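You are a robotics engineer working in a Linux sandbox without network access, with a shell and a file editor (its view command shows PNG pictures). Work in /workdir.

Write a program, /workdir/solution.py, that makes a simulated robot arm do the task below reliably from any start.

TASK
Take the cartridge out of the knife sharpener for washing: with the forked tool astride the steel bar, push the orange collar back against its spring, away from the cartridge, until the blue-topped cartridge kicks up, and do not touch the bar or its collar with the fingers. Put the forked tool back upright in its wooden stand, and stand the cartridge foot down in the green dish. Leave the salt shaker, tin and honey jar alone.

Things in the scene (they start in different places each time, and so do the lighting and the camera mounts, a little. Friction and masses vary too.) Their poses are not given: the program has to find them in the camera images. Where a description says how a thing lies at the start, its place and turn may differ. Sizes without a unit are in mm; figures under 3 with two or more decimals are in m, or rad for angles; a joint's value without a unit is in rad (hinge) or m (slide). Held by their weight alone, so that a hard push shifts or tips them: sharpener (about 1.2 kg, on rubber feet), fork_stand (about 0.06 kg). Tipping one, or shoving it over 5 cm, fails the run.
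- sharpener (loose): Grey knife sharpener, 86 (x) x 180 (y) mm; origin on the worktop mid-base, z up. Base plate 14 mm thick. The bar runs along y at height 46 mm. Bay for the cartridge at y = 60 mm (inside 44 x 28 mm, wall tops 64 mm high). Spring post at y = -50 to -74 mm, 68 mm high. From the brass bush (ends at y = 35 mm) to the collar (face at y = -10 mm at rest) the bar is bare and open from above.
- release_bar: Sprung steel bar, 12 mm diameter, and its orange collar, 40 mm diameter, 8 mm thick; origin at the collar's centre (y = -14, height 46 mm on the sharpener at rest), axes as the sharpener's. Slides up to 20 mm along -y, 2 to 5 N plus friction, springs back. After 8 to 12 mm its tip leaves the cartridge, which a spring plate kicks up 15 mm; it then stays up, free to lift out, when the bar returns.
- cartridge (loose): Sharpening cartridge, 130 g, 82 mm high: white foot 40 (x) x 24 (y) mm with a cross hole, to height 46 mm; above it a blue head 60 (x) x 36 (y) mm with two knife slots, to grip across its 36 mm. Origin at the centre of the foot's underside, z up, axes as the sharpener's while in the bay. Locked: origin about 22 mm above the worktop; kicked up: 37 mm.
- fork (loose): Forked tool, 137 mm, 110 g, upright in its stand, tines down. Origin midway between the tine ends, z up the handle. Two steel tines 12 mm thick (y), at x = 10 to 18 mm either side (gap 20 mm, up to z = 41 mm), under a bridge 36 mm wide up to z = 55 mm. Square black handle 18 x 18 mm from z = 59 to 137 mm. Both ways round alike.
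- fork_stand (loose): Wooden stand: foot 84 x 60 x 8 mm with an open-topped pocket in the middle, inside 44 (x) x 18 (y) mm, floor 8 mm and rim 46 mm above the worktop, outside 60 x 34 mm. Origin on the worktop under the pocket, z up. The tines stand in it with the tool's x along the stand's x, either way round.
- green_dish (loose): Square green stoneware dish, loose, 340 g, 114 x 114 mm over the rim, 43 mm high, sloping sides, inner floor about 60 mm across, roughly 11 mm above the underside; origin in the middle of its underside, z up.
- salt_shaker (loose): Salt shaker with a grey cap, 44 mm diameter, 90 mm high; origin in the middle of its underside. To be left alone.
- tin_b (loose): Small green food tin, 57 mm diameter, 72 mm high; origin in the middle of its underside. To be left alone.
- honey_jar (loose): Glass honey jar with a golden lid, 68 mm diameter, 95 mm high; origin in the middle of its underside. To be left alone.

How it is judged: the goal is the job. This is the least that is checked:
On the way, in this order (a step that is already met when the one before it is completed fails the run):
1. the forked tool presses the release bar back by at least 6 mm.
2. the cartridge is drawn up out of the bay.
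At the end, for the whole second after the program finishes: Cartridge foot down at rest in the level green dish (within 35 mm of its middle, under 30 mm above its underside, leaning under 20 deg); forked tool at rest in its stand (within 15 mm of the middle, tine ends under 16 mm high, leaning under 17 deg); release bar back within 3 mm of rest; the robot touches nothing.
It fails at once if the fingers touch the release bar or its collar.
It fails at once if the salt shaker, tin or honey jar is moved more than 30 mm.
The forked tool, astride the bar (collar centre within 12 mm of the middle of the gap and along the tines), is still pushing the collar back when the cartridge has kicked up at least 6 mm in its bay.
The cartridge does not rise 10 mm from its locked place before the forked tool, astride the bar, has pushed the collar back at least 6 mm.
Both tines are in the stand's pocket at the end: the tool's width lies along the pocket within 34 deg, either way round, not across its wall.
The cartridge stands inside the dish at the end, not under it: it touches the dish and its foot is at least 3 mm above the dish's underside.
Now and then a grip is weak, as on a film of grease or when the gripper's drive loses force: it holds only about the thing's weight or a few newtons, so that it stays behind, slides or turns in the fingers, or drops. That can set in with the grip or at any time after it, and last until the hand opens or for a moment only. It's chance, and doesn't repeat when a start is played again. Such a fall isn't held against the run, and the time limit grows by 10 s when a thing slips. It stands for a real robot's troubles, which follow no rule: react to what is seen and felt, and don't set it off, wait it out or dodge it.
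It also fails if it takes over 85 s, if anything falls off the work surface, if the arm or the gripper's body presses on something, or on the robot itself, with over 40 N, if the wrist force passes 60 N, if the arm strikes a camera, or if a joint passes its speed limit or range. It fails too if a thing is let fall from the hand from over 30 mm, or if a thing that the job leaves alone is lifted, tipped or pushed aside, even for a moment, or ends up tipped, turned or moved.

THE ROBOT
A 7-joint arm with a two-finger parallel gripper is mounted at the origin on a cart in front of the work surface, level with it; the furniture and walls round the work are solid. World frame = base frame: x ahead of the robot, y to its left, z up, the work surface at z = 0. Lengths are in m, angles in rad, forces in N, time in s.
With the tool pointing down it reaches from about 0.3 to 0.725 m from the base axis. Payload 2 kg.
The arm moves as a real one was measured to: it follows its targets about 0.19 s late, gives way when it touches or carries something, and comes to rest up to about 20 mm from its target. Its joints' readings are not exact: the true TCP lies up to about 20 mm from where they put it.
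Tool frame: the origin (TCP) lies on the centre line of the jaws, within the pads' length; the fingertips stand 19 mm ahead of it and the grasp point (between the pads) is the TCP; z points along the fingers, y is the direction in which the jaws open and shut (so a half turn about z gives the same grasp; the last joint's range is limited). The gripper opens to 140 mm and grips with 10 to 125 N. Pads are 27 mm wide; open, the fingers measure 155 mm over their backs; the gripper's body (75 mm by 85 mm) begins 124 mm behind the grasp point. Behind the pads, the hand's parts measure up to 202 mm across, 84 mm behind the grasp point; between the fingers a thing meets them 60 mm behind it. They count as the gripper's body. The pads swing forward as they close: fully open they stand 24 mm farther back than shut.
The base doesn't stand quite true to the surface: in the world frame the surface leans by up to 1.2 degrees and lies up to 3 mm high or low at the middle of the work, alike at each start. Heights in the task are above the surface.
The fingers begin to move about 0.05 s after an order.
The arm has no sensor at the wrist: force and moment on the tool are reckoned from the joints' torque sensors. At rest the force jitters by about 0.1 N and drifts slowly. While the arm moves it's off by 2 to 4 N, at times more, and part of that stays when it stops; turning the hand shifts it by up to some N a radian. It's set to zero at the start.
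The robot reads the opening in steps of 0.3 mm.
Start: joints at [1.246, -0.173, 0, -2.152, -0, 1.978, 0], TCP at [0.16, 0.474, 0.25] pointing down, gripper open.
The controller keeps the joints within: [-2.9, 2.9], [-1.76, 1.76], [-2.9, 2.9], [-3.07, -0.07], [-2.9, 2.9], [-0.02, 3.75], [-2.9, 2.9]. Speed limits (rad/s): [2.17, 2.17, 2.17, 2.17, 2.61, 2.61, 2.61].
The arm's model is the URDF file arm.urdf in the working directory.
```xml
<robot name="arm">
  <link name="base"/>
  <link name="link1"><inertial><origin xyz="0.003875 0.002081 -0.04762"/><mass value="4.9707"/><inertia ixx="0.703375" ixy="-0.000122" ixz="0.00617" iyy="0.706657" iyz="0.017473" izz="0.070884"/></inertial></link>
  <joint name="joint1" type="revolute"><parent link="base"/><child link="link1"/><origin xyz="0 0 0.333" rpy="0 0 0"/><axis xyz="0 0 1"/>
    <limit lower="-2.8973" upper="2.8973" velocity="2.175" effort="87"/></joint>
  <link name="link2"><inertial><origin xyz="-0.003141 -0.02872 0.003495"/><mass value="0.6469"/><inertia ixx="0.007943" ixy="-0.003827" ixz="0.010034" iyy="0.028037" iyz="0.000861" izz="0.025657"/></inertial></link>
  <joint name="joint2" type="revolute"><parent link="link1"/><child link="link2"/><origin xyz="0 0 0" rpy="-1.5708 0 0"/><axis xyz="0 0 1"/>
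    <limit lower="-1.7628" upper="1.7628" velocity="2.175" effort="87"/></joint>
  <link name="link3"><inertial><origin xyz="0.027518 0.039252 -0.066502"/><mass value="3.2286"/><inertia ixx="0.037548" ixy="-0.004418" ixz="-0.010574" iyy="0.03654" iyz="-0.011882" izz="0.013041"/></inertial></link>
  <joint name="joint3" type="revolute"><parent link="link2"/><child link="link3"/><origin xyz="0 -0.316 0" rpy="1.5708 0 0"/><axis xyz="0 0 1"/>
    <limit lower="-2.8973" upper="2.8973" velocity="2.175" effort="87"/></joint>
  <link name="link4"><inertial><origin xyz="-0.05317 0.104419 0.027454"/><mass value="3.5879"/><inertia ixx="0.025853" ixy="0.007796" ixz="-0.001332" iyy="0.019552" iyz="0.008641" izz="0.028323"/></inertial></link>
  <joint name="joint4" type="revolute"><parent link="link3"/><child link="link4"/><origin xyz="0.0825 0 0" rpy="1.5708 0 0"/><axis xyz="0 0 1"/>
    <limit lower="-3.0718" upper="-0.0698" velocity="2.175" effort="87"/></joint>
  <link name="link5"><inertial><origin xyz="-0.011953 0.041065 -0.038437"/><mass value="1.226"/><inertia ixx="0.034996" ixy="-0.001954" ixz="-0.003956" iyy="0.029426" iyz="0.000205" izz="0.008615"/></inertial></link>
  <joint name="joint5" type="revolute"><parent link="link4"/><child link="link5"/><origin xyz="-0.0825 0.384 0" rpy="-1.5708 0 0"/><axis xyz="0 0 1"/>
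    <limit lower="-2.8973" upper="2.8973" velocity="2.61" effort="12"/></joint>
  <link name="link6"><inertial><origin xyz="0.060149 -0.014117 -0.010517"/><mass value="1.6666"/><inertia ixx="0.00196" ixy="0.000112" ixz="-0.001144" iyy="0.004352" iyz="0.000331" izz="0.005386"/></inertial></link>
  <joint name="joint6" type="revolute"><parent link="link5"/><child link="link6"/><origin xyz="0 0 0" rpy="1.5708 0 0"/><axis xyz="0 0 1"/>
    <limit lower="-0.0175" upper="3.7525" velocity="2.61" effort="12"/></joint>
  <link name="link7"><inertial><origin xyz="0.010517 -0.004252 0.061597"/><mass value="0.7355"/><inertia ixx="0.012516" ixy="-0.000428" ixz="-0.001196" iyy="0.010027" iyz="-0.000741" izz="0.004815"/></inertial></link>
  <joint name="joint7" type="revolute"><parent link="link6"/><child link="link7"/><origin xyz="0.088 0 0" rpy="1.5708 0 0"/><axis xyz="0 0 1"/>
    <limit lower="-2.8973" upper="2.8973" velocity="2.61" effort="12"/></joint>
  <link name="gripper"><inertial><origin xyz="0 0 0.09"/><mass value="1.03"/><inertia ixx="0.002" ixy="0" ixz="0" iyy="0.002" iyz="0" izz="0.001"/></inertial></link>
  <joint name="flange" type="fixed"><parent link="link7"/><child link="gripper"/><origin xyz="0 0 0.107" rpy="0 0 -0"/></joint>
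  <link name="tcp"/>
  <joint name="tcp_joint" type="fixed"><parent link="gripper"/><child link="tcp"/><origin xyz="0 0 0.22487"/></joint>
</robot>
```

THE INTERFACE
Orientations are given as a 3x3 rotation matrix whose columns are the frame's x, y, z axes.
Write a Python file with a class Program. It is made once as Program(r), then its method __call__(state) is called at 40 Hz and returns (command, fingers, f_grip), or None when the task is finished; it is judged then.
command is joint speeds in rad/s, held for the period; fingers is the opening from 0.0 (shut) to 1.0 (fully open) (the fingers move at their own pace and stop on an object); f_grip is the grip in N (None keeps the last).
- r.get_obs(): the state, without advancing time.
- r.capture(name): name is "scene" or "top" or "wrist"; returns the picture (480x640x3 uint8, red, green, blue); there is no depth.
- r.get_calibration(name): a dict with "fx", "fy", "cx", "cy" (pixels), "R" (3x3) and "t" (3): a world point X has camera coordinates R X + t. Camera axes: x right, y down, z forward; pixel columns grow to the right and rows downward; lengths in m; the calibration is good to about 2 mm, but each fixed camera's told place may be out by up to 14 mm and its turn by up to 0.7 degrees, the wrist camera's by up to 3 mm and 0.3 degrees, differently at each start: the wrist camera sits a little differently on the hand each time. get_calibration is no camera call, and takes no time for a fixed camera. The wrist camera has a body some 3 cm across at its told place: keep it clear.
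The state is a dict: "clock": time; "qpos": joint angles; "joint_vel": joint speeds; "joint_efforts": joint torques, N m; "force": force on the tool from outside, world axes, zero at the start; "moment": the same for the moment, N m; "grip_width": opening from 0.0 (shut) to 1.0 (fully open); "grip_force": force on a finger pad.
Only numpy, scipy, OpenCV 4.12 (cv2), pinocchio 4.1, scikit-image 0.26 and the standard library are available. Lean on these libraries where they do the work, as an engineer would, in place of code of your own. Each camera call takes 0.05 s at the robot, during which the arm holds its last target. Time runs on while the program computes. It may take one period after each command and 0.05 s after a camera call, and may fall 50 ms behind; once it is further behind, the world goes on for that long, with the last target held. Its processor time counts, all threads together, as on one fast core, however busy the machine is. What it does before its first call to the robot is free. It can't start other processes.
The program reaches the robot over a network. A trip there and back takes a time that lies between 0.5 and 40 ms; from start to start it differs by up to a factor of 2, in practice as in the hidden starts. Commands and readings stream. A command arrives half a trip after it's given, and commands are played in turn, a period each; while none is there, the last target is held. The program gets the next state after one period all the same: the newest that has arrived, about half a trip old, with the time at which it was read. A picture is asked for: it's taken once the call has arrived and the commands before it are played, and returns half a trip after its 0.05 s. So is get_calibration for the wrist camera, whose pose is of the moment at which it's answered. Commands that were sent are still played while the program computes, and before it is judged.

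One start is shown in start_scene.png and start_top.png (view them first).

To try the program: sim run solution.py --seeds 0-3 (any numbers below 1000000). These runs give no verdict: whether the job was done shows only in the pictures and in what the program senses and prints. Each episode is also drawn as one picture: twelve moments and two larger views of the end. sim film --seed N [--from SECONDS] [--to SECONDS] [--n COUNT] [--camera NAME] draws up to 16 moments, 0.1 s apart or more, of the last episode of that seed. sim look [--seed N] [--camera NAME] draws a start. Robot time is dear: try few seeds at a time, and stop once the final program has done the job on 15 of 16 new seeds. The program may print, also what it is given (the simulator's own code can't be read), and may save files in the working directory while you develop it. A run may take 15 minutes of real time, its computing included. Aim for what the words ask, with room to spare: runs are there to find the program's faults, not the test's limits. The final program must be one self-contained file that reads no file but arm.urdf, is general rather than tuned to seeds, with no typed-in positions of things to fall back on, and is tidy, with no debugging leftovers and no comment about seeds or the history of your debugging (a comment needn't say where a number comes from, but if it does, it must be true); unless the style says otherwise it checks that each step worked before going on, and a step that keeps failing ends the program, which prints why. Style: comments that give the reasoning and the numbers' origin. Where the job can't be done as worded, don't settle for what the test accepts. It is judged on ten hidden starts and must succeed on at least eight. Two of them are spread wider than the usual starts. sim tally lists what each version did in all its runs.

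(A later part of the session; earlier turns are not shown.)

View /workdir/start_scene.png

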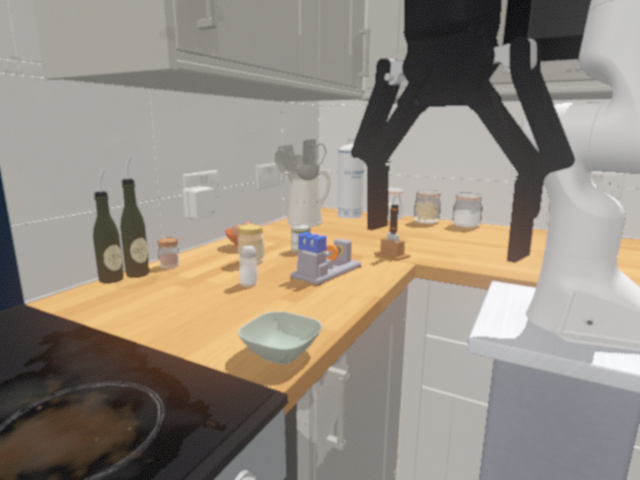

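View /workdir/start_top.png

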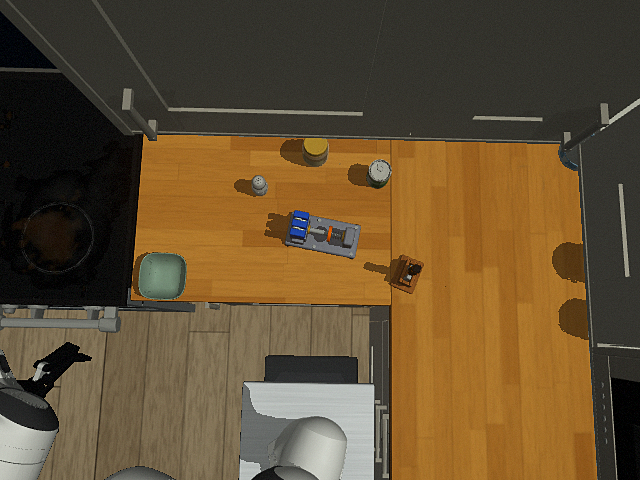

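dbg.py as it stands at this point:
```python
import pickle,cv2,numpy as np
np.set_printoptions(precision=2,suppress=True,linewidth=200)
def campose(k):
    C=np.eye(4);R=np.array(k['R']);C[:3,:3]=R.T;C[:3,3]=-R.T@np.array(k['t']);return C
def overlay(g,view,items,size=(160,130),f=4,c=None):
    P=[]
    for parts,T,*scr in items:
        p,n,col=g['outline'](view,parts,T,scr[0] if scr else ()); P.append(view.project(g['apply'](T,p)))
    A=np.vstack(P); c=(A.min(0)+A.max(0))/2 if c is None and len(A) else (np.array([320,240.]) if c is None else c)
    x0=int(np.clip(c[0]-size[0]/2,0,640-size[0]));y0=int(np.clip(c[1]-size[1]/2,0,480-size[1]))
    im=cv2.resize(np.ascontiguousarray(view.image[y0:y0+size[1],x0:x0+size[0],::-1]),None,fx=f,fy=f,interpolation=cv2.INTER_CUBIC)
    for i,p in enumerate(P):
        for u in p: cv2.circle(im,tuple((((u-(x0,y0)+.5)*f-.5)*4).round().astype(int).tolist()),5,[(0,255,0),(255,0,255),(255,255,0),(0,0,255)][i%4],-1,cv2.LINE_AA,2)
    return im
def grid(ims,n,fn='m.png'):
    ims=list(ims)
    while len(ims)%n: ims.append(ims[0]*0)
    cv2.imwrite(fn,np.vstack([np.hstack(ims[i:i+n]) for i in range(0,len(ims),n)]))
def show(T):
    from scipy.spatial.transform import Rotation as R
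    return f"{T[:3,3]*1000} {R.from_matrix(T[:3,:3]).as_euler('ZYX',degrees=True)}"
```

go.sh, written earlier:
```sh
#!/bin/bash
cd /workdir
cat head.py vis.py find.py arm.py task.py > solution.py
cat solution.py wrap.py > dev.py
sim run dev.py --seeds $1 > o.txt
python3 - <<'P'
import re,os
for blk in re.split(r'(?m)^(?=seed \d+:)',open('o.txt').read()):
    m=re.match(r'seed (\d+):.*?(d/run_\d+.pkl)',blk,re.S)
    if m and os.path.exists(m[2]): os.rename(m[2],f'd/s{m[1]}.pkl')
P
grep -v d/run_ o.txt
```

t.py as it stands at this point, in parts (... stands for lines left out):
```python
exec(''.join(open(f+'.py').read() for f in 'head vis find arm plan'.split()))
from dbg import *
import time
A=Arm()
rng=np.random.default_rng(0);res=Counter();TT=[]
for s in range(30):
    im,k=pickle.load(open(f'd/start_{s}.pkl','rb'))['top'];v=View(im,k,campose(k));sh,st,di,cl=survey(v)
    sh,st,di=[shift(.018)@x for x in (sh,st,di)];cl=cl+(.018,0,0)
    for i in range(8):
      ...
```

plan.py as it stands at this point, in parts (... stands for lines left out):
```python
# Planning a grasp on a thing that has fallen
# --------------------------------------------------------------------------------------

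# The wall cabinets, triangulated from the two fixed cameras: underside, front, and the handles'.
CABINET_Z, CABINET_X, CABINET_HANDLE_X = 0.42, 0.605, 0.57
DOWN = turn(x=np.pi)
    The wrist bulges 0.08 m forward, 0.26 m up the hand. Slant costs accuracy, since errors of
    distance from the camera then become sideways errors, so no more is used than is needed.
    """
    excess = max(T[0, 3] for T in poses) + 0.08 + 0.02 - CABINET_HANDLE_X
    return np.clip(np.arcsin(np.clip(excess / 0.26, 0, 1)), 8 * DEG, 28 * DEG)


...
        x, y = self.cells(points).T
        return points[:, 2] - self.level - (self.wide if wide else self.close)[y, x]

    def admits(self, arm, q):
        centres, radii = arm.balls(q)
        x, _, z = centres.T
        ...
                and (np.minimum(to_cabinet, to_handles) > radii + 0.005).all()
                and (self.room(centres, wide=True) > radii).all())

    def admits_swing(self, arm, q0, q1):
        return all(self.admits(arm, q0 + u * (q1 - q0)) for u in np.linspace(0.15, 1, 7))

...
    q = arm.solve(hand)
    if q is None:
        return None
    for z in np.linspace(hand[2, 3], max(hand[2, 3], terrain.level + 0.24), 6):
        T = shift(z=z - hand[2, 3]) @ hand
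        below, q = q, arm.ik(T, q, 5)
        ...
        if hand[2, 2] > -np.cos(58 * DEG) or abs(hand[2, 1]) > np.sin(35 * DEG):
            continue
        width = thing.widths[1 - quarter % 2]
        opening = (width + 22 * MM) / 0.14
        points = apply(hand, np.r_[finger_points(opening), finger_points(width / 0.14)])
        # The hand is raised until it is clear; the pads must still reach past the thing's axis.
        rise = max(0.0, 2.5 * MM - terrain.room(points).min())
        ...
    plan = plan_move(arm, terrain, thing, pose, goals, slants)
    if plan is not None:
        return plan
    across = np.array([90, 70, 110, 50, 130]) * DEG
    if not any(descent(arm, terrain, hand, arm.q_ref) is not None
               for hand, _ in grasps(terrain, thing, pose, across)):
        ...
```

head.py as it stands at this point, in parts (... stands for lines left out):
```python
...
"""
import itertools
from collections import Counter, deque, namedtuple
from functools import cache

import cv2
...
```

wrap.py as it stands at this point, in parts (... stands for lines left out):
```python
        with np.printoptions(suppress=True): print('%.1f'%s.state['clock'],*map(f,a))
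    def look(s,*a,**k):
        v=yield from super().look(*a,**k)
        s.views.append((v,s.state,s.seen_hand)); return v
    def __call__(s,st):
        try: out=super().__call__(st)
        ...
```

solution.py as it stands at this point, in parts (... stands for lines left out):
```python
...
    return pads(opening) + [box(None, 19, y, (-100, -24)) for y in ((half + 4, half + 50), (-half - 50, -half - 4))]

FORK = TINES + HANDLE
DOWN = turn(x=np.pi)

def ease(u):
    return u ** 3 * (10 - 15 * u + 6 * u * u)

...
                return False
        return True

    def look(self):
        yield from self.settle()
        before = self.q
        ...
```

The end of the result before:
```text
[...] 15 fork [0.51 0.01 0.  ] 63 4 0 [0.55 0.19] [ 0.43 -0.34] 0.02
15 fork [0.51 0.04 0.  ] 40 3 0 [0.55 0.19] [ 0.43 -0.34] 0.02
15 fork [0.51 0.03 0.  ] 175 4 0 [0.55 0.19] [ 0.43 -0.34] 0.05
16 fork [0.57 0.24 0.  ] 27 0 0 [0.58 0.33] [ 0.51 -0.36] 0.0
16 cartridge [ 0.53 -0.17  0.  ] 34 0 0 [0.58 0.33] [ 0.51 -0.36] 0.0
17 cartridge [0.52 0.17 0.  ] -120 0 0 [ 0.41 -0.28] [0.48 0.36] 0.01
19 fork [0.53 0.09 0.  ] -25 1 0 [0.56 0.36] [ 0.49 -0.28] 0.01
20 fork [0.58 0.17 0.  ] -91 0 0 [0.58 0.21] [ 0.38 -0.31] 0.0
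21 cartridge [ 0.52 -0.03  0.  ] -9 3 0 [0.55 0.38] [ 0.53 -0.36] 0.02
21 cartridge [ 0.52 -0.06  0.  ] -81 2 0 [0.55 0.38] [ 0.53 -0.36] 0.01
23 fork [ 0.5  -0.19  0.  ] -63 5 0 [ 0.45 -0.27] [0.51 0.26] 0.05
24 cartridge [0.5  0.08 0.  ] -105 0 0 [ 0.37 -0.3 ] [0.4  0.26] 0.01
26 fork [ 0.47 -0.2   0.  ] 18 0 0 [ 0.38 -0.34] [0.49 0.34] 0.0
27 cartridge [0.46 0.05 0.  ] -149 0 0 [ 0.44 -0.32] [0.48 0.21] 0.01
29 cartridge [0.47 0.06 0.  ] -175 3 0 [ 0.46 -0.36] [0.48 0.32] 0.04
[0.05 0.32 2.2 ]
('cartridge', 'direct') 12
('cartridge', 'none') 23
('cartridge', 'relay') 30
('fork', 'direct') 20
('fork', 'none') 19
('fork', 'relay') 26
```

```bash
cd /workdir; cat > t.py <<'E'
exec(''.join(open(f+'.py').read() for f in 'head vis find arm plan'.split()))
from dbg import *
ims=[]
for s in (7,2):
  D=pickle.load(open(f'd/start_{s}.pkl','rb'))
  for c in ('top','scene'):
    im,k=D[c];v=View(im,k,campose(k));o=cv2.resize(np.ascontiguousarray((255*(im[...,::-1]/255.)**.6).astype(np.uint8)),None,fx=1.5,fy=1.5)
    def ln(a,b,col): 
        p=(v.project(np.linspace(a,b,30))*1.5).astype(int)
        for x in p: cv2.circle(o,tuple(x.tolist()),1,col,-1)
    ln((.605,.315,.42),(.605,-.47,.42),(0,255,0));ln((.605,-.47,.42),(.1,-.47,.42),(0,0,255));ln((.575,.3,.44),(.575,.3,.6),(255,0,0));ln((.575,-.43,.44),(.575,-.43,.6),(255,0,255))
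    ims.append(o)
grid(ims,2)
E
python3 t.py; sim film --seed 7 --from 28.5 --to 30.5 --n 4 --camera top
```

View /workdir/m.png

```text
picture: /workdir/pics/part_0_7.png
```

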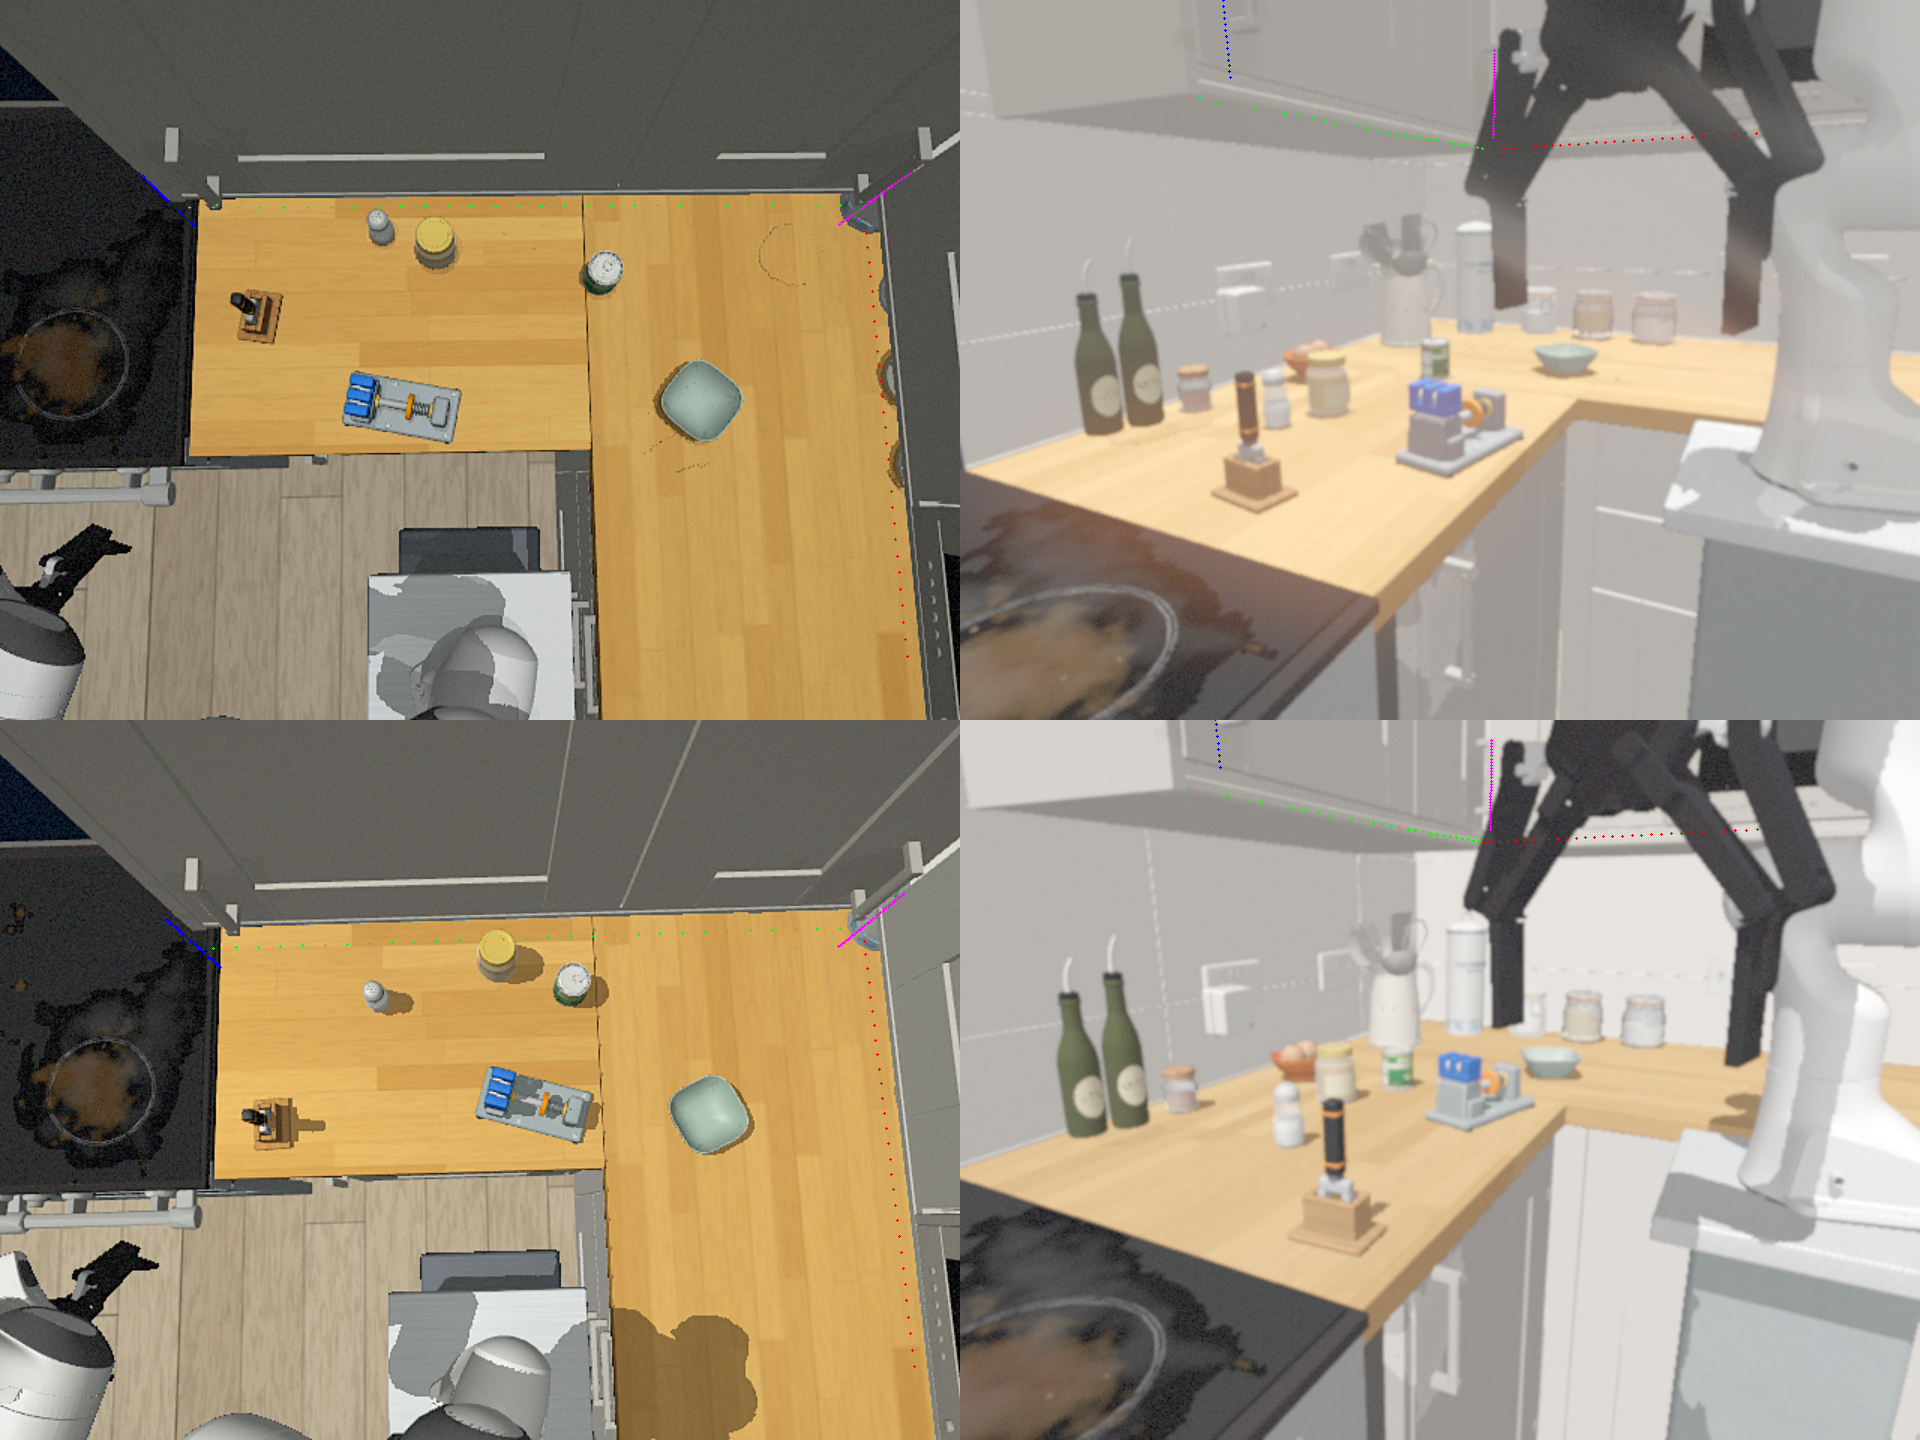

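```bash
cd /workdir; python3 - <<'E'
s=open('plan.py').read()
a=s.index('# The wall cabinets');b=s.index('DOWN =')
s=s[:a]+'''# The wall cabinets ahead and to the right, and their two handles, as boxes (low, high corner),
# measured in the two fixed cameras' pictures.
CABINETS = np.array([[(0.615, -1.0, 0.42), (1.0, 0.32, 1.5)], [(-1.0, -1.0, 0.42), (1.0, -0.485, 1.5)],
                     [(0.575, 0.255, 0.47), (1.0, 0.29, 1.5)], [(0.575, -0.45, 0.47), (1.0, -0.42, 1.5)]])
'''+s[b:]
s=s.replace('''    excess = max(T[0, 3] for T in poses) + 0.08 + 0.02 - CABINET_HANDLE_X
''','''    excess = max(T[0, 3] for T in poses) + 0.08 + 0.01 - CABINETS[:, 0, 0][-1]
''').replace("CABINETS[:, 0, 0][-1]","CABINETS[-1, 0, 0]")
a=s.index('    def admits(');b=s.index('    def admits_swing')
s=s[:a]+'''    def margin(self, arm, q):
        """Least distance of the arm, fingers aside, from the cabinets, the things and its base."""
        centres, radii = arm.balls(q)
        nearest = np.clip(centres[:, None], CABINETS[:, 0], CABINETS[:, 1])
        to_cabinets = np.linalg.norm(centres[:, None] - nearest, axis=2).min(1)
        to_base = np.hypot(*centres[:6, :2].T) - 0.1
        to_wall = 0.8 - centres[:, 0]                          # bottles and a jug stand there
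        room = np.minimum.reduce([to_cabinets, to_wall, self.room(centres, wide=True)])
        return min((room - radii).min(), (to_base - radii[:6]).min())

    def admits(self, arm, q):
        # Joint 6 under 1 rad would fold the hand towards the forearm.
        return q[5] > 1.0 and self.margin(arm, q) > 0

'''+s[b:]
s=s.replace("across = np.array([90, 70, 110, 50, 130]) * DEG","across = np.outer([90, 75, 105, 60, 120, 45], [1, -1]).ravel() * DEG")
s=s.replace("terrain.level + 0.24), 6)","terrain.level + 0.23), 6)")
s=s.replace("opening = (width + 22 * MM) / 0.14","opening = (width + 16 * MM) / STROKE").replace("width / 0.14","width / STROKE")
s=s.replace("DOWN = turn(x=np.pi)\n","DOWN = turn(x=np.pi)\nSTROKE = 0.14                  # the gripper's full opening\n")
open('plan.py','w').write(s)
E
python3 t.py >/dev/null
cat > task.py <<'E'


# --------------------------------------------------------------------------------------
# The job
# --------------------------------------------------------------------------------------

# Heights of a carried thing's lower end: over the kicked-up cartridge (119) and the jars (95).
CARRY = {"fork": 140 * MM, "cartridge": 115 * MM}
GRIP_FORCE = 70.0
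# The fork's place on the sharpener: the tines go in 12 mm short of the collar (y = -10, tines
# 12 thick), and reach 20 mm past the bar's axis, which is 12 mm over the base plate.
ASTRIDE_Y, ASTRIDE_Z, PLATE_Z = 8 * MM, 26 * MM, 14 * MM
TOUCH_Y = -4 * MM              # where the tines meet the collar
# How far a fit may stray (mm, degrees) from the top camera's pose, and from a wrist camera's.
FIRST_LOOK, NEXT_LOOK = [30, 30, 15, 2, 2, 5], [5, 5, 5, 1.5, 1.5, 3]
SHAPES = {"sharpener": SHARPENER, "stand": STAND, "dish": DISH}


def ease(n):
    """n steps from 0 to 1 with no jump in speed or acceleration."""
    u = np.arange(1, n + 1) / n
    return u ** 3 * (10 - 15 * u + 6 * u * u)


class Program:
    """Steps are generators that yield once for each period."""

    def __init__(self, r):
        self.r, self.arm = r, Arm()
        self.opening, self.grip_force = 0.5, GRIP_FORCE
        self.forces = deque(maxlen=10)
        self.pose, self.seen = {}, set()       # of sharpener, stand, dish; those seen from close by
        self.where = {"fork": "stand", "cartridge": "locked"}
        self.thing = self.held = None          # what is in the hand, and its pose in the tool frame
        self.width = 0.0                       # its width between the pads
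        self.slipped = False                   # it has moved there, or was picked up anyhow
        self.last_place = None                 # where it was last known to be
        self.steps = self.run()

    def __call__(self, state):
        self.state, self.q = state, np.array(state["qpos"])
        self.forces.append(np.array(state["force"]))
        if self.arm.target is None:
            self.arm.hold(self.q)
        if self.thing is not None and not self.empty:
            self.last_place = apply(self.hand @ self.held, [0, 0, 0.05])
        try:
            next(self.steps)
        except StopIteration:
            return None
        except Failure as why:
            print(f"Stopped: {why}.")
            return None
        return self.arm.command(self.q, state["joint_vel"]), self.opening, self.grip_force

    def run(self):
        self.lens, top = self.r.get_calibration("wrist"), self.r.get_calibration("top")
        self.mount, self.mount_known = inv(self.hand) @ camera_pose(self.lens), False
        *poses, self.clutter = survey(View(self.r.capture("top"), top, camera_pose(top)))
        self.pose = dict(zip(("sharpener", "stand", "dish"), poses))
        setbacks = Counter()
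        while (step := self.next_step()) is not None:
            try:
                yield from step()
            except Setback as why:
                print(f"{self.state['clock']:.1f} s, {step.__name__}: {why}.")
                setbacks[step.__name__] += 1
                if setbacks[step.__name__] > 3:
                    raise Failure(f"{step.__name__} keeps failing") from why
        print("Done: the fork is in its stand and the cartridge stands in the dish.")

    def next_step(self):
        fork, cartridge = self.where["fork"], self.where["cartridge"]
        if "lost" in (fork, cartridge):
            return self.rescue
        if fork == "hand":
            return self.release_catch if cartridge == "locked" and not self.slipped else self.stow_fork
        return {"locked": self.take_fork, "bay": self.take_cartridge,
                "hand": self.place_cartridge, "dish": None}[cartridge]

    # ---- Moving ----

    @property
    def hand(self):
        return self.arm.fk(self.q)

    def settle(self, tolerance=np.inf, longest=0.6):
        """Wait until the arm is still, with a point ahead of the fingers within tolerance."""
        for i in range(round(longest / DT)):
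            off = apply(self.hand, [0, 0, 0.08]) - apply(self.arm.ref, [0, 0, 0.08])
            if (i >= DELAY and np.linalg.norm(off) < tolerance
                    and np.abs(self.state["joint_vel"]).max() < 0.02):
                return
            yield

    def swing(self, q1, pace=0.55):
        """Free move in joint space, at most at this share of the speed limits."""
        q0 = self.arm.q_ref
        seconds = max(1.0, 1.875 * (np.abs(q1 - q0) / SPEED_LIMIT).max() / pace)
        for u in ease(round(seconds / DT)):
            self.arm.q_ref = q0 + u * (q1 - q0)
            yield

    def reach(self, goal, speed, limit, until=None):
        """Straight move; stops and returns False once the force has changed by limit newtons."""
        start = self.arm.ref
        distance, angle = gap(start, goal)
        end = self.arm.ik(goal, self.arm.q_ref, 20)
        # The square root holds the acceleration to 0.65 m/s^2, which the arm follows closely.
        seconds = max(0.35, distance / speed, 3 * np.sqrt(distance), angle / 0.6,
                      np.abs(end - self.arm.q_ref).max() / 0.6)
        before = np.mean(list(self.forces)[-4:], axis=0)
        for u in np.r_[ease(round(seconds / DT)), np.ones(DELAY if limit < 10 else 0)]:
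            q = self.arm.ik(between(start, goal, u), self.arm.q_ref, 3)
            most = 0.75 * SPEED_LIMIT * DT
            self.arm.q_ref = self.arm.q_ref + np.clip(q - self.arm.q_ref, -most, most)
            yield
            felt = np.linalg.norm(np.mean(list(self.forces)[-2:], axis=0) - before)
            if felt > limit or (until is not None and until()):
                self.arm.hold(self.q)
                return False
        return True

    def move(self, goal, speed=0.25):
        """Straight move that should touch nothing. 15 N is well over the force reading's errors."""
        start = self.arm.ref
        if not (yield from self.reach(goal, speed, 15)):
            yield from self.reach(between(self.hand, start, 0.3), 0.05, 30)
            raise Setback("the arm met something on its way")

    def rise(self, height):
        """Go straight up until the tool point is at least this high over the worktop."""
        more = self.level + height - self.arm.ref[2, 3]
        if more > 5 * MM:
            yield from self.move(shift(z=more) @ self.arm.ref)

    def travel(self, goal):
        """Go up, then across to over goal (or to goal, if that is high enough)."""
        height = 0.19                          # the fingertips clear the fork in its stand
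        if self.thing is not None:
            hanging = self.arm.ref[2, 3] - (self.arm.ref @ self.held)[2, 3]
            height = CARRY[self.thing.name] + max(hanging, -(goal[:3, :3] @ self.held[:3, 3])[2])
        over = shift(z=max(0.0, self.level + height - goal[2, 3])) @ goal
        distance, angle = gap(shift(z=over[2, 3] - self.arm.ref[2, 3]) @ self.arm.ref, over)
        if distance < 15 * MM and angle < 10 * DEG:
            return
        yield from self.rise(height)
        q = self.arm.solve(over)
        if q is None:
            raise Failure("a place is out of the arm's reach")
        if angle > 50 * DEG or distance > 0.5 or not self.seen:
            yield from self.swing(q, 0.55 if self.thing is None else 0.4)
        else:
            yield from self.move(over)

    def carrying(self, T):
        """The tool pose that puts the held thing at T."""
        return T @ inv(self.held)

    def slant(self, thing, *poses):
        """The cabinets' slant, less what would fold the elbow to its limit at the nearest place."""
        slant = slant_for(*poses)
        for T in poses:
            while slant > 8 * DEG:
                q = self.arm.solve(T @ grasp_on(thing, slant))
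                if q is not None and q[3] > Q_LOW[3] + 0.04:
                    break
                slant -= 2 * DEG
        return slant

    def handiest(self, goals):
        """Of equally good poses for the held thing, one that is roomy and near in joint space."""
        terrain, costs = self.terrain(), []
        for goal in goals:
            low, high = (self.arm.solve(shift(z=z) @ self.carrying(goal)) for z in (0, 0.11))
            costs.append(np.inf if low is None or high is None else
                         np.abs(high - self.arm.q_ref).sum() + 10 * np.abs(high - low).max()
                         - 200 * min(terrain.margin(self.arm, low), terrain.margin(self.arm, high), 0.02))
        if min(costs) == np.inf:
            raise Failure(f"the {self.thing.name} cannot be put down the way it is held")
        return goals[int(np.argmin(costs))]

    # ---- Looking ----

    @property
    def level(self):
        """Height of the worktop as the joint readings have it."""
        return np.mean([self.pose[name][2, 3] for name in self.seen] or [0.0])

    def terrain(self):
        sharpener = SHARPENER + COLLAR
        if self.where["cartridge"] in ("locked", "bay"):
            sharpener = sharpener + moved(HEAD, LOCKED if self.where["cartridge"] == "locked" else KICKED)
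        stand = LOADED_STAND if self.where["fork"] == "stand" else STAND
        return Terrain(self.level, [(sharpener, self.pose["sharpener"]), (stand, self.pose["stand"])],
                       self.pose["dish"], self.clutter)

    def look(self):
        """A wrist picture. view.hand is the tool's pose in it, view.screens what blocks it."""
        yield from self.settle()
        before, opening = self.q, self.state["grip_width"]
        image = self.r.capture("wrist")
        yield
        hand = self.arm.fk((before + self.q) / 2)      # readings from either side of the picture
        view = View(image, self.lens, hand @ self.mount)
        if not self.mount_known:
            # The camera sits up to 3 mm off its told place; the pads show by how much.
            T, share = fit(view, pads(opening), hand, [2, 2, 2, 0.2, 0.2, 0.2], reaches=(8, 5, 3, 2))
            if share > 0.3:
                self.mount, self.mount_known = inv(T) @ view.pose, True
                view.pose = hand @ self.mount
        view.hand, view.screens = hand, [(gripper(opening), hand)]
        return view

    def locate(self, view, name, parts=None, screens=()):
        """Measure the sharpener, the stand or the dish anew."""
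        parts, rough = parts or SHAPES[name], self.pose[name]
        screens = [*view.screens, *screens]
        if self.thing is not None:
            screens.append((self.thing.parts, view.hand @ self.held))
        T, share = fit(view, parts, rough, NEXT_LOOK, None, screens) if name in self.seen else (None, 0)
        if share < 0.7:
            # 60 pixels are some 70 mm: more than the top camera's and the joints' errors together.
            guesses = [rough @ turn(z=a * DEG) for a in ((0, -10, 10) if name in self.seen else (0,))]
            guess, _ = best_of(view, parts, guesses, 60, screens)
            other = fit(view, parts, guess, FIRST_LOOK, rough, screens, (8, 6, 4, 2.5, 2))
            T, share = other if other[1] > share else (T, share)
        if share < 0.45:
            raise Setback(f"the {name} is not to be seen")
        if not self.seen:
            # The first close look shows the top camera's error, which the other things share.
            error = shift(*(T - rough)[:3, 3]) @ shift(*rough[:3, 3]) @ turn() @ shift(*-rough[:3, 3])
            self.pose = {key: error @ pose for key, pose in self.pose.items()}
            self.clutter = apply(error, self.clutter)
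        self.pose[name] = T
        self.seen.add(name)
        return T

    # ---- Holding ----

    @property
    def empty(self):
        return self.state["grip_width"] * STROKE < self.width - 6 * MM

    @property
    def weak(self):
        return self.state["grip_force"] < 0.4 * self.grip_force

    def set_fingers(self, opening):
        """Open or shut the fingers and wait until they have stopped."""
        self.opening, widths = opening, []
        while len(widths) < 11 or (abs(widths[-1] - widths[-5]) > 0.003 and len(widths) < 60):
            yield
            widths.append(self.state["grip_width"])

    def pinch(self, thing, pose):
        """Shut the fingers on the thing at pose, and check that it is between them."""
        yield from self.settle(1.2 * MM, 0.4)
        opening = self.opening
        yield from self.set_fingers(0.0)
        held = inv(self.hand) @ pose
        # The pads square the thing up and centre it between them.
        jaw = int(np.argmax(np.abs(held[1, :2])))
        spot = apply(held, [0, 0, thing.grip_height]) * (1, 0, 1)
        twist = np.cross(held[:3, jaw], [0, np.sign(held[1, jaw]), 0])
        held = turn(*twist) @ held
        held = shift(*(spot - apply(held, [0, 0, thing.grip_height]))) @ held
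        width = self.state["grip_width"] * STROKE
        if abs(width - thing.widths[jaw]) > 5 * MM or self.weak:
            yield from self.set_fingers(opening)
            raise Setback(f"no firm grip on the {thing.name}")
        self.thing, self.held, self.width, self.slipped = thing, held, width, False
        self.where[thing.name] = "hand"

    def let_go(self, where, clearance=30 * MM):
        self.where[self.thing.name], self.thing = where, None
        yield from self.set_fingers((self.width + clearance) / STROKE)

    def feel_held(self):
        """Fingers that have shut further than the thing is wide have lost it."""
        if self.empty:
            name, self.thing = self.thing.name, None
            self.where[name] = "lost"
            raise Setback(f"the {name} has left the fingers")

    def look_at_held(self, adopt=False):
        """A picture, and whether the held thing has moved since the last; self.held follows it.

        Small differences are noise and are ignored, unless adopt says that the view is a good one.
        """
        self.feel_held()
        view = yield from self.look()
        self.feel_held()
        thing, was = self.thing, view.hand @ self.held
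        T, _ = fit(view, thing.parts, was, pinched(self.held, 2, 1.5), None, view.screens, (4, 3, 2))
        if agreement(view, thing.parts, T, view.screens, thing.marker) < 0.7:
            T = find_in_hand(view, thing, was, view.hand, view.screens)
            if agreement(view, thing.parts, T, view.screens, thing.marker) < 0.4:
                raise Setback(f"the {thing.name} is not to be made out in the hand")
        distance, angle = gap(T, was)
        has_moved = distance > 4 * MM or angle > 3 * DEG
        if has_moved:
            print(f"{self.state['clock']:.1f} s: the {thing.name} has slipped by {distance / MM:.0f} mm.")
        if has_moved or adopt:
            self.held = inv(view.hand) @ T
        return view, has_moved

    def try_lift(self, lift):
        """Lift the held thing a little along its axis; returns whether it came along."""
        start = self.arm.ref
        yield from self.reach(self.carrying(start @ self.held @ shift(z=lift)), 0.06, 15, lambda: self.weak)
        _, has_moved = yield from self.look_at_held()
        return not (has_moved or self.weak)

    def set_down(self, goal, speed=0.02):
        """Lower the held thing towards goal until it stands on something (4 N)."""
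        yield from self.reach(self.carrying(goal), speed, 4)

    # ---- The fork ----

    def fork_in_stand(self, view):
        """Measure the stand and the fork in it. A fork that is not there is lost."""
        stand = self.locate(view, "stand", LOADED_STAND if "stand" not in self.seen else STAND,
                            [] if "stand" not in self.seen else [(FORK.parts, self.pose["stand"] @ POCKET)])
        screens = [*view.screens, (STAND, stand)]
        # It has 3 to 4 mm of play, and so can lean up to 9 degrees across the pocket.
        guess, _ = best_of(view, FORK.parts, [stand @ POCKET @ turn(x=a * DEG) for a in (0, -4, 4, -8, 8)],
                           2, screens)
        fork, share = fit(view, FORK.parts, guess, [2, 2, 0.3, 3, 1, 2], None, screens)
        if share < 0.55 or agreement(view, FORK.parts, fork, screens, "band") < 0.4:
            self.where["fork"], self.last_place = "lost", stand[:3, 3]
            raise Setback("the fork is not standing in its pocket")
        return fork

    def take_fork(self):
        self.opening = 0.5
        astride = self.pose["sharpener"] @ shift(0, TOUCH_Y, ASTRIDE_Z)
        # Either way round will do; the camera goes on the robot's side.
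        for name in ("stand",):
            self.pose[name] = self.pose[name] @ turn(z=wrap(yaw_of(self.pose[name]), np.pi) - yaw_of(self.pose[name]))
        grasp = grasp_on(FORK, self.slant(FORK, self.pose["stand"] @ POCKET, self.facing(astride)))
        if "stand" not in self.seen:
            yield from self.travel(self.pose["stand"] @ shift(z=0.12) @ grasp)
            self.locate((yield from self.look()), "stand", LOADED_STAND)
        # The fingertips wait 12 mm over the handle's top.
        over = self.pose["stand"] @ POCKET @ shift(z=68 * MM) @ grasp
        yield from self.travel(over)
        yield from self.move(over)
        fork = self.fork_in_stand((yield from self.look()))
        yield from self.move(fork @ grasp, 0.1)
        yield from self.pinch(FORK, fork)
        # The tines stay in the pocket and the handle between the pads for the first 25 mm.
        if not (yield from self.try_lift(25 * MM)):
            yield from self.set_down(fork, 0.04)
            yield from self.let_go("stand")
            raise Setback("the grip on the fork does not hold")
        yield from self.move(self.carrying(fork @ shift(z=57 * MM)))
        # Against the wood the tines' ends show clearly, as they will not against the sharpener.
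        view, self.slipped = yield from self.look_at_held(adopt=True)
        self.slipped |= self.weak

    @staticmethod
    def facing(T):
        """T or T turned half round, whichever has its x axis pointing away from the robot."""
        return T if T[0, 0] > 0 else T @ turn(z=np.pi)

    def fork_at(self, y, z):
        return self.carrying(self.facing(self.pose["sharpener"] @ shift(0, y, z)))

    def release_catch(self):
        """Put the fork astride the bar, push the collar back until the cartridge kicks up, lift out."""
        yield from self.travel(self.fork_at(ASTRIDE_Y, CARRY["fork"]))
        # Measure from high up, and again with the tines' ends 12 mm over the bar.
        for z in (None, 64 * MM):
            if z is not None:
                yield from self.travel(self.fork_at(ASTRIDE_Y + 3 * MM, z))
                yield from self.move(self.fork_at(ASTRIDE_Y + 3 * MM, z))
            view, self.slipped = yield from self.look_at_held()
            sharpener = self.locate(view, "sharpener", LOADED_SHARPENER)
            if self.slipped and (inv(sharpener) @ self.hand @ self.held)[2, 3] > 45 * MM:
                raise Setback("the fork has slipped, and goes back for a new grip")
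        if not self.slipped:
            yield from self.move(self.fork_at(ASTRIDE_Y, 58 * MM))
            yield from self.settle(0.8 * MM)
            if not (yield from self.reach(self.fork_at(ASTRIDE_Y, ASTRIDE_Z), 0.035, 6)):
                yield from self.move(self.fork_at(ASTRIDE_Y, 70 * MM))
                raise Setback("the tines do not pass the bar")
            view, self.slipped = yield from self.look_at_held()
            if (inv(sharpener) @ self.hand @ self.held)[2, 3] > 45 * MM:
                raise Setback("a tine has stopped on the bar and the handle has slid")
        for _ in range(4):
            if self.slipped or self.weak:
                yield from self.regrip_astride()
            if self.where["cartridge"] == "locked":
                yield from self.push_collar()
            if self.where["cartridge"] != "locked" and not (self.slipped or self.weak):
                # The handle is still between the pads after this lift, should the fork stay behind.
                self.slipped = not (yield from self.try_lift(18 * MM))
                if not self.slipped:
                    break
        yield from self.move(self.fork_at(ASTRIDE_Y, CARRY["fork"]))
        if self.where["cartridge"] == "locked":
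            raise Setback("the cartridge does not kick up")

    def push_collar(self):
        """The catch lets go after 8 to 12 mm and the bar ends at 20; the arm gives about 3."""
        for travel in np.array([18, 21, 23]) * MM:
            # The spring takes up to 5 N; the sharpener would slide at about 12.
            free = yield from self.reach(self.fork_at(TOUCH_Y - travel, ASTRIDE_Z), 0.022, 9.5,
                                         lambda: self.weak)
            yield from self.settle(1.5 * MM, 0.3)
            view, self.slipped = yield from self.look_at_held()
            if self.has_kicked(view):
                self.where["cartridge"] = "bay"
            if self.where["cartridge"] == "bay" or self.slipped or not free:
                break
        here = inv(self.pose["sharpener"]) @ self.arm.ref @ self.held
        back = self.pose["sharpener"][:3, 1] * (ASTRIDE_Y - here[1, 3])
        yield from self.move(shift(*back) @ self.arm.ref, 0.05)

    def has_kicked(self, view):
        """Whether the blue head is nearer its kicked-up height than its locked one."""
        sharpener = self.pose["sharpener"]
        screens = [*view.screens, (FORK.parts, view.hand @ self.held)]
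        sharpener, _ = fit(view, SHARPENER, sharpener, [3, 3, 0.5, 0.3, 0.3, 1], None, screens)
        head, share = max((fit(view, HEAD, sharpener @ at, [1.5, 1.5, 8, 1.5, 1.5, 2], None, screens)
                           for at in (LOCKED, KICKED)), key=lambda result: result[1])
        return share > 0.5 and (inv(sharpener) @ head)[2, 3] > (LOCKED + KICKED)[2, 3] / 2

    def regrip_astride(self):
        """Stand the fork on the base plate, astride the bar, and take hold of it afresh."""
        print(f"{self.state['clock']:.1f} s: gripping the fork afresh on the sharpener.")
        grasp = grasp_on(FORK, lean_of(inv(self.pose["sharpener"]) @ self.arm.ref @ DOWN))
        here = inv(self.pose["sharpener"]) @ self.arm.ref @ self.held
        yield from self.set_down(shift(z=PLATE_Z - 2 * MM - here[2, 3]) @ self.arm.ref @ self.held)
        here = inv(self.pose["sharpener"]) @ self.hand @ self.held
        fork = self.facing(self.pose["sharpener"] @ shift(np.clip(here[0, 3], -3 * MM, 3 * MM), here[1, 3], PLATE_Z))
        # The pads open only 5 mm each, so that the fork cannot topple out from between them.
        yield from self.let_go("lost", 10 * MM)
        yield from self.move(fork @ grasp, 0.05)
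        yield from self.pinch(FORK, fork)
        yield from self.look_at_held(adopt=True)
        yield from self.move(self.fork_at(ASTRIDE_Y, ASTRIDE_Z), 0.05)

    def stow_fork(self):
        self.feel_held()
        way = inv(self.pose["stand"]) @ self.handiest([self.pose["stand"] @ turn(z=a) for a in (0, np.pi)])

        def at(z):
            return self.pose["stand"] @ way @ shift(z=z)

        yield from self.travel(self.carrying(at(0.1)))
        # A fork that has slid on the way hangs lower, so look before going down to the rim (46).
        for z in (None, 60 * MM):
            if z is not None:
                yield from self.move(self.carrying(at(z)))
            view, _ = yield from self.look_at_held(adopt=True)
            self.locate(view, "stand")
        yield from self.move(self.carrying(at(53 * MM)))
        yield from self.settle(0.8 * MM)
        # The stand weighs 0.6 N, so the descent stops at the first thing felt.
        yield from self.reach(self.carrying(at(14 * MM)), 0.035, 5)
        if (inv(at(0)) @ self.hand @ self.held)[2, 3] < 20 * MM:
            yield from self.set_down(at(6 * MM))
        yield from self.look_at_held()
        tip = (inv(at(0)) @ self.hand @ self.held)[:3, 3]
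        if tip[2] > 24 * MM or np.abs(tip[:2]).max() > 10 * MM:
            yield from self.move(shift(z=65 * MM - tip[2]) @ self.arm.ref, 0.1)
            raise Setback("the tines have not gone into the pocket")
        yield from self.let_go("stand", 40 * MM)
        yield from self.move(shift(z=75 * MM) @ self.arm.ref)
        self.fork_in_stand((yield from self.look()))

    # ---- The cartridge ----

    def take_cartridge(self):
        self.opening = 0.5

        def bay():
            return self.facing(self.pose["sharpener"] @ KICKED)

        grasp = grasp_on(CARTRIDGE, self.slant(CARTRIDGE, bay(), upright(self.pose["dish"][:3, 3], 0) @ DISH_FLOOR))
        # The fingertips wait 15 mm over the head's top.
        yield from self.travel(bay() @ shift(z=52 * MM) @ grasp)
        yield from self.move(bay() @ shift(z=52 * MM) @ grasp)
        view = yield from self.look()
        # The collar is left out: the bar cannot return while the raised cartridge is in its way.
        self.locate(view, "sharpener", SHARPENER, [(HEAD, bay())])
        cartridge, share = fit(view, HEAD, bay(), [2, 2, 3, 2, 2, 2], None, view.screens)
        if share < 0.6:
            self.where["cartridge"], self.last_place = "lost", bay()[:3, 3]
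            raise Setback("the cartridge is not standing in its bay")
        # The bar's tip presses it askew; it is gripped and drawn square to the bay.
        head = apply(cartridge, [0, 0, CARTRIDGE.grip_height])
        cartridge = shift(*(head - apply(bay(), [0, 0, CARTRIDGE.grip_height]))) @ bay()
        yield from self.move(cartridge @ grasp, 0.1)
        yield from self.pinch(CARTRIDGE, cartridge)
        # After 15 mm the bar shoots back under its foot, so the grip is checked before that.
        if not (yield from self.try_lift(10 * MM)):
            yield from self.set_down(cartridge)
            yield from self.let_go("bay")
            raise Setback("the grip on the cartridge does not hold")
        yield from self.move(self.carrying(cartridge @ shift(z=45 * MM)), 0.06)
        yield from self.look_at_held(adopt=True)

    def dish_places(self):
        dish = self.pose["dish"]
        return [dish @ turn(z=a - yaw_of(dish)) @ DISH_FLOOR for a in np.arange(-8, 8) * np.pi / 8]

    def place_cartridge(self):
        self.feel_held()
        way = inv(self.pose["dish"]) @ self.handiest(self.dish_places())

        def at(z):
            return self.pose["dish"] @ way @ shift(z=z)

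        yield from self.travel(self.carrying(at(0.1)))
        # Measure from high up, and again with the foot just over the rim.
        for z in (None, 42 * MM):
            if z is not None:
                yield from self.travel(self.carrying(at(z)))
                yield from self.move(self.carrying(at(z)))
            view, _ = yield from self.look_at_held(adopt=True)
            self.locate(view, "dish")
        yield from self.move(self.carrying(at(11 * MM)))
        yield from self.settle()
        yield from self.set_down(at(-7 * MM), 0.015)
        self.feel_held()
        yield from self.let_go("dish")
        yield from self.move(shift(z=65 * MM) @ self.arm.ref)
        view = yield from self.look()
        cartridge, share = fit(view, HEAD, at(0), [5, 5, 3, 4, 4, 5], None, view.screens, (8, 6, 4, 2, 2))
        if share < 0.6 or not self.stands_in_dish(cartridge):
            self.where["cartridge"], self.last_place = "lost", at(0)[:3, 3]
            raise Setback("the cartridge is not standing in the dish")

    def stands_in_dish(self, cartridge):
        T = inv(self.pose["dish"]) @ cartridge
        return np.hypot(*T[:2, 3]) < 22 * MM and abs(T[2, 3] - DISH_FLOOR[2, 3]) < 10 * MM and lean_of(T) < 12 * DEG

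    # ---- A thing that has got away ----

    def search(self, thing):
        """Look round the place where the thing was last known to be."""
        self.opening = 0.5
        yield from self.rise(0.21)
        for dx, dy in [(0, 0), (0.06, 0.1), (0.06, -0.1)]:
            x, y = np.clip(self.last_place[:2] + (dx, dy), (0.36, -0.36), (0.56, 0.4))
            yield from self.travel(upright((x, y, self.level + 0.12), 0) @ grasp_on(FORK, slant_for(shift(x))))
            view = yield from self.look()
            screens = view.screens + [(SHAPES[name], self.pose[name]) for name in ("sharpener", "stand")]
            pose = find_fallen(view, thing, self.level, screens)
            if pose is not None:
                # What it lies next to must be known as well as the thing itself.
                for name, T in self.pose.items():
                    if np.linalg.norm((T - pose)[:2, 3]) < 0.2:
                        with suppress(Setback):
                            self.locate(view, name, None, [(thing.parts, pose)])
                return pose
        raise Failure(f"the {thing.name} is nowhere to be seen")

    def rescue(self):
        thing = FORK if self.where["fork"] == "lost" else CARTRIDGE
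        pose = yield from self.search(thing)
        self.last_place = apply(pose, [0, 0, 0.05])
        home = self.pose["stand"] @ POCKET if thing is FORK else self.pose["sharpener"] @ KICKED
        if np.linalg.norm((pose - home)[:3, 3]) < 8 * MM and lean_of(inv(home) @ pose) < 10 * DEG:
            self.where[thing.name] = "stand" if thing is FORK else "bay"
            return
        if thing is CARTRIDGE and self.stands_in_dish(pose):
            self.where["cartridge"] = "dish"
            return
        goals = [home, home @ turn(z=np.pi)] if thing is FORK else self.dish_places()[::2]
        plan = plan_rescue(self.arm, self.terrain(), thing, pose, goals)
        if plan is None:
            raise Failure(f"there is no safe way to pick the {thing.name} up from where it lies")
        hand, self.opening, over, goal = plan
        yield from self.swing(over)
        yield from self.move(shift(z=45 * MM) @ hand)
        view = yield from self.look()
        screens = view.screens + [(SHAPES[name], self.pose[name]) for name in ("sharpener", "stand")]
        guess, _ = slide(view, thing.parts, pose, 16, screens)
        closer, share = fit(view, thing.parts, guess, [6, 6, 6, 3, 3, 3], pose, screens)
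        if share > 0.5:
            hand, pose = closer @ inv(pose) @ hand, closer
        yield from self.move(shift(z=15 * MM) @ hand)
        yield from self.settle(1.0 * MM, 0.4)
        if not (yield from self.reach(hand, 0.02, 5)):
            yield from self.move(shift(z=2 * MM) @ self.arm.ref)
        yield from self.pinch(thing, pose)
        self.slipped = True
        yield from self.move(shift(z=40 * MM) @ self.arm.ref, 0.06)
        self.feel_held()
        if lean_of(goal) > 45 * DEG:
            yield from self.travel(self.carrying(goal))
            yield from self.move(self.carrying(shift(z=15 * MM) @ goal))
            yield from self.settle()
            yield from self.set_down(shift(z=-8 * MM) @ goal)
            yield from self.let_go("lost", 16 * MM)
E
python3 - <<'E'
s=open('task.py').read()
s=s.replace("error = shift(*(T - rough)[:3, 3]) @ shift(*rough[:3, 3]) @ turn() @ shift(*-rough[:3, 3])","error = shift(*(T - rough)[:3, 3])")
s=s.replace('''        # Either way round will do; the camera goes on the robot's side.
        for name in ("stand",):
            self.pose[name] = self.pose[name] @ turn(z=wrap(yaw_of(self.pose[name]), np.pi) - yaw_of(self.pose[name]))
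''','''        self.pose["stand"] = self.facing(self.pose["stand"])
''')
s=s.replace('''        stand = self.locate(view, "stand", LOADED_STAND if "stand" not in self.seen else STAND,
                            [] if "stand" not in self.seen else [(FORK.parts, self.pose["stand"] @ POCKET)])
''','''        stand = self.locate(view, "stand", STAND, [(FORK.parts, self.pose["stand"] @ POCKET)])
''')
open('task.py','w').write(s)
s=open('head.py').read()
s=s.replace("from functools","from contextlib import suppress\nfrom functools");open('head.py','w').write(s)
s=open('wrap.py').read()
s=s.replace("s.seen_hand","v.hand")
s=s.replace("    def look(s","""    def locate(s,view,name,*a,**k):
        was=s.pose[name];T=super().locate(view,name,*a,**k);s.say(name,T,'d',inv(was)@T,_FITS[-1][3][1]);return T
    def look_at_held(s,*a,**k):
        was=s.held;v,m=yield from super().look_at_held(*a,**k);T=_FITS[-1][3][0]
        s.say('   held',inv(v.hand@was)@T,agreement(v,s.thing.parts,T,v.screens,s.thing.marker),_FITS[-1][3][1],m,s.state['grip_force']);return v,m
    def reach(s,*a,**k):
        ok=yield from super().reach(*a,**k)
        if not ok: s.say('   stopped',s.hand[:3,3]*1000-a[0][:3,3]*1000,s.forces[-1]-s.forces[0])
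        return ok
    def has_kicked(s,v):
        r=super().has_kicked(v);T,sh=_fit(v,COLLAR,s.pose['sharpener']@shift(y=-.014),[1,6,1,.5,.5,.5],None,[*v.screens,(FORK.parts,v.hand@s.held)]);s.say('kick',r,[(round((inv(s.pose['sharpener'])@f[3][0])[2,3]*1000),round(float(f[3][1]),2)) for f in _FITS[-2:]],'collar',(inv(s.pose['sharpener'])@T)[1,3]*1000);return r
    def look(s""")
open('wrap.py','w').write(s)
E
sed -i 's/cat head.py vis.py find.py arm.py task.py/cat head.py vis.py find.py arm.py plan.py task.py/; s/cat solution.py wrap.py > dev.py/cat solution.py wrap.py $2 > dev.py/' go.sh
cat > touch.py <<'E'
_P2=Program
class Program(_P2):
    def push_collar(s):
        for x in (1,-1):
            yield from s.settle()
            yield from s.reach(s.carrying(s.pose['sharpener']@shift(x*.009,ASTRIDE_Y,ASTRIDE_Z)),.005,3)
            s.say('TOUCH x',inv(s.pose['sharpener'])@s.hand@s.held)
            yield from s.move(s.fork_at(ASTRIDE_Y,ASTRIDE_Z))
        yield from s.settle()
        yield from s.reach(s.fork_at(ASTRIDE_Y,.005),.008,4)
        s.say('TOUCH z',inv(s.pose['sharpener'])@s.hand@s.held)
        yield from s.move(s.fork_at(ASTRIDE_Y,ASTRIDE_Z))
        yield from super().push_collar()
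E
./go.sh 7-8 touch.py
```

```text
seed 7: ran (2.87 s, 0.11 s of it while the program computed)
  peaks (forces smoothed over 0.04 s; joint_speed as a share of its limit): {'wrist_N': 2.77, 'joint_speed': 0.55}
  printed:
    Traceback (most recent call last):
      File "/workdir/dev.py", line 1430, in __call__
        try: out=super().__call__(st)
                 ~~~~~~~~~~~~~~~~^^^^
      File "/workdir/dev.py", line 851, in __call__
        next(self.steps)
        ~~~~^^^^^^^^^^^^
      File "/workdir/dev.py", line 867, in run
        yield from step()
      File "/workdir/dev.py", line 1144, in take_fork
        self.locate((yield from self.look()), "stand", LOADED_STAND)
        ~~~~~~~~~~~^^^^^^^^^^^^^^^^^^^^^^^^^^^^^^^^^^^^^^^^^^^^^^^^^
      File "/workdir/dev.py", line 1416, in locate
        was=s.pose[name];T=super().locate(view,name,*a,**k);s.say(name,T,'d',inv(was)@T,_FITS[-1][3][1]);return T
                                                            ~~~~~^^^^^^^^^^^^^^^^^^^^^^^^^^^^^^^^^^^^^^^
      File "/workdir/dev.py", line 1414, in say
        with np.printoptions(suppress=True): print('%.1f'%s.state['clock'],*map(f,a))
                                             ~~~~~^^^^^^^^^^^^^^^^^^^^^^^^^^^^^^^^^^^
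      File "/workdir/dev.py", line 1411, in f
        if isinstance(x,np.ndarray) and x.shape==(4,4): return str(np.round(x[:3,3]*1000,1))+str(np.round(Rotation.from_matrix(x[:3,:3]).as_euler('ZYX',degrees=True),1))
                                                                                                          ^^^^^^^^
    NameError: name 'Rotation' is not defined
seed 8: ran (4.35 s, 0.12 s of it while the program computed)
  peaks (forces smoothed over 0.04 s; joint_speed as a share of its limit): {'wrist_N': 1.31, 'joint_speed': 0.55}
  printed:
    Traceback (most recent call last):
      File "/workdir/dev.py", line 1430, in __call__
        try: out=super().__call__(st)
                 ~~~~~~~~~~~~~~~~^^^^
      File "/workdir/dev.py", line 851, in __call__
        next(self.steps)
        ~~~~^^^^^^^^^^^^
      File "/workdir/dev.py", line 867, in run
        yield from step()
      File "/workdir/dev.py", line 1144, in take_fork
        self.locate((yield from self.look()), "stand", LOADED_STAND)
        ~~~~~~~~~~~^^^^^^^^^^^^^^^^^^^^^^^^^^^^^^^^^^^^^^^^^^^^^^^^^
      File "/workdir/dev.py", line 1416, in locate
        was=s.pose[name];T=super().locate(view,name,*a,**k);s.say(name,T,'d',inv(was)@T,_FITS[-1][3][1]);return T
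                                                            ~~~~~^^^^^^^^^^^^^^^^^^^^^^^^^^^^^^^^^^^^^^^
      File "/workdir/dev.py", line 1414, in say
        with np.printoptions(suppress=True): print('%.1f'%s.state['clock'],*map(f,a))
                                             ~~~~~^^^^^^^^^^^^^^^^^^^^^^^^^^^^^^^^^^^
      File "/workdir/dev.py", line 1411, in f
        if isinstance(x,np.ndarray) and x.shape==(4,4): return str(np.round(x[:3,3]*1000,1))+str(np.round(Rotation.from_matrix(x[:3,:3]).as_euler('ZYX',degrees=True),1))
                                                                                                          ^^^^^^^^
    NameError: name 'Rotation' is not defined
seed 7 drawn, picture: /workdir/pics/film_42_7.png
seed 8 drawn, picture: /workdir/pics/film_42_8.png
2 run
```

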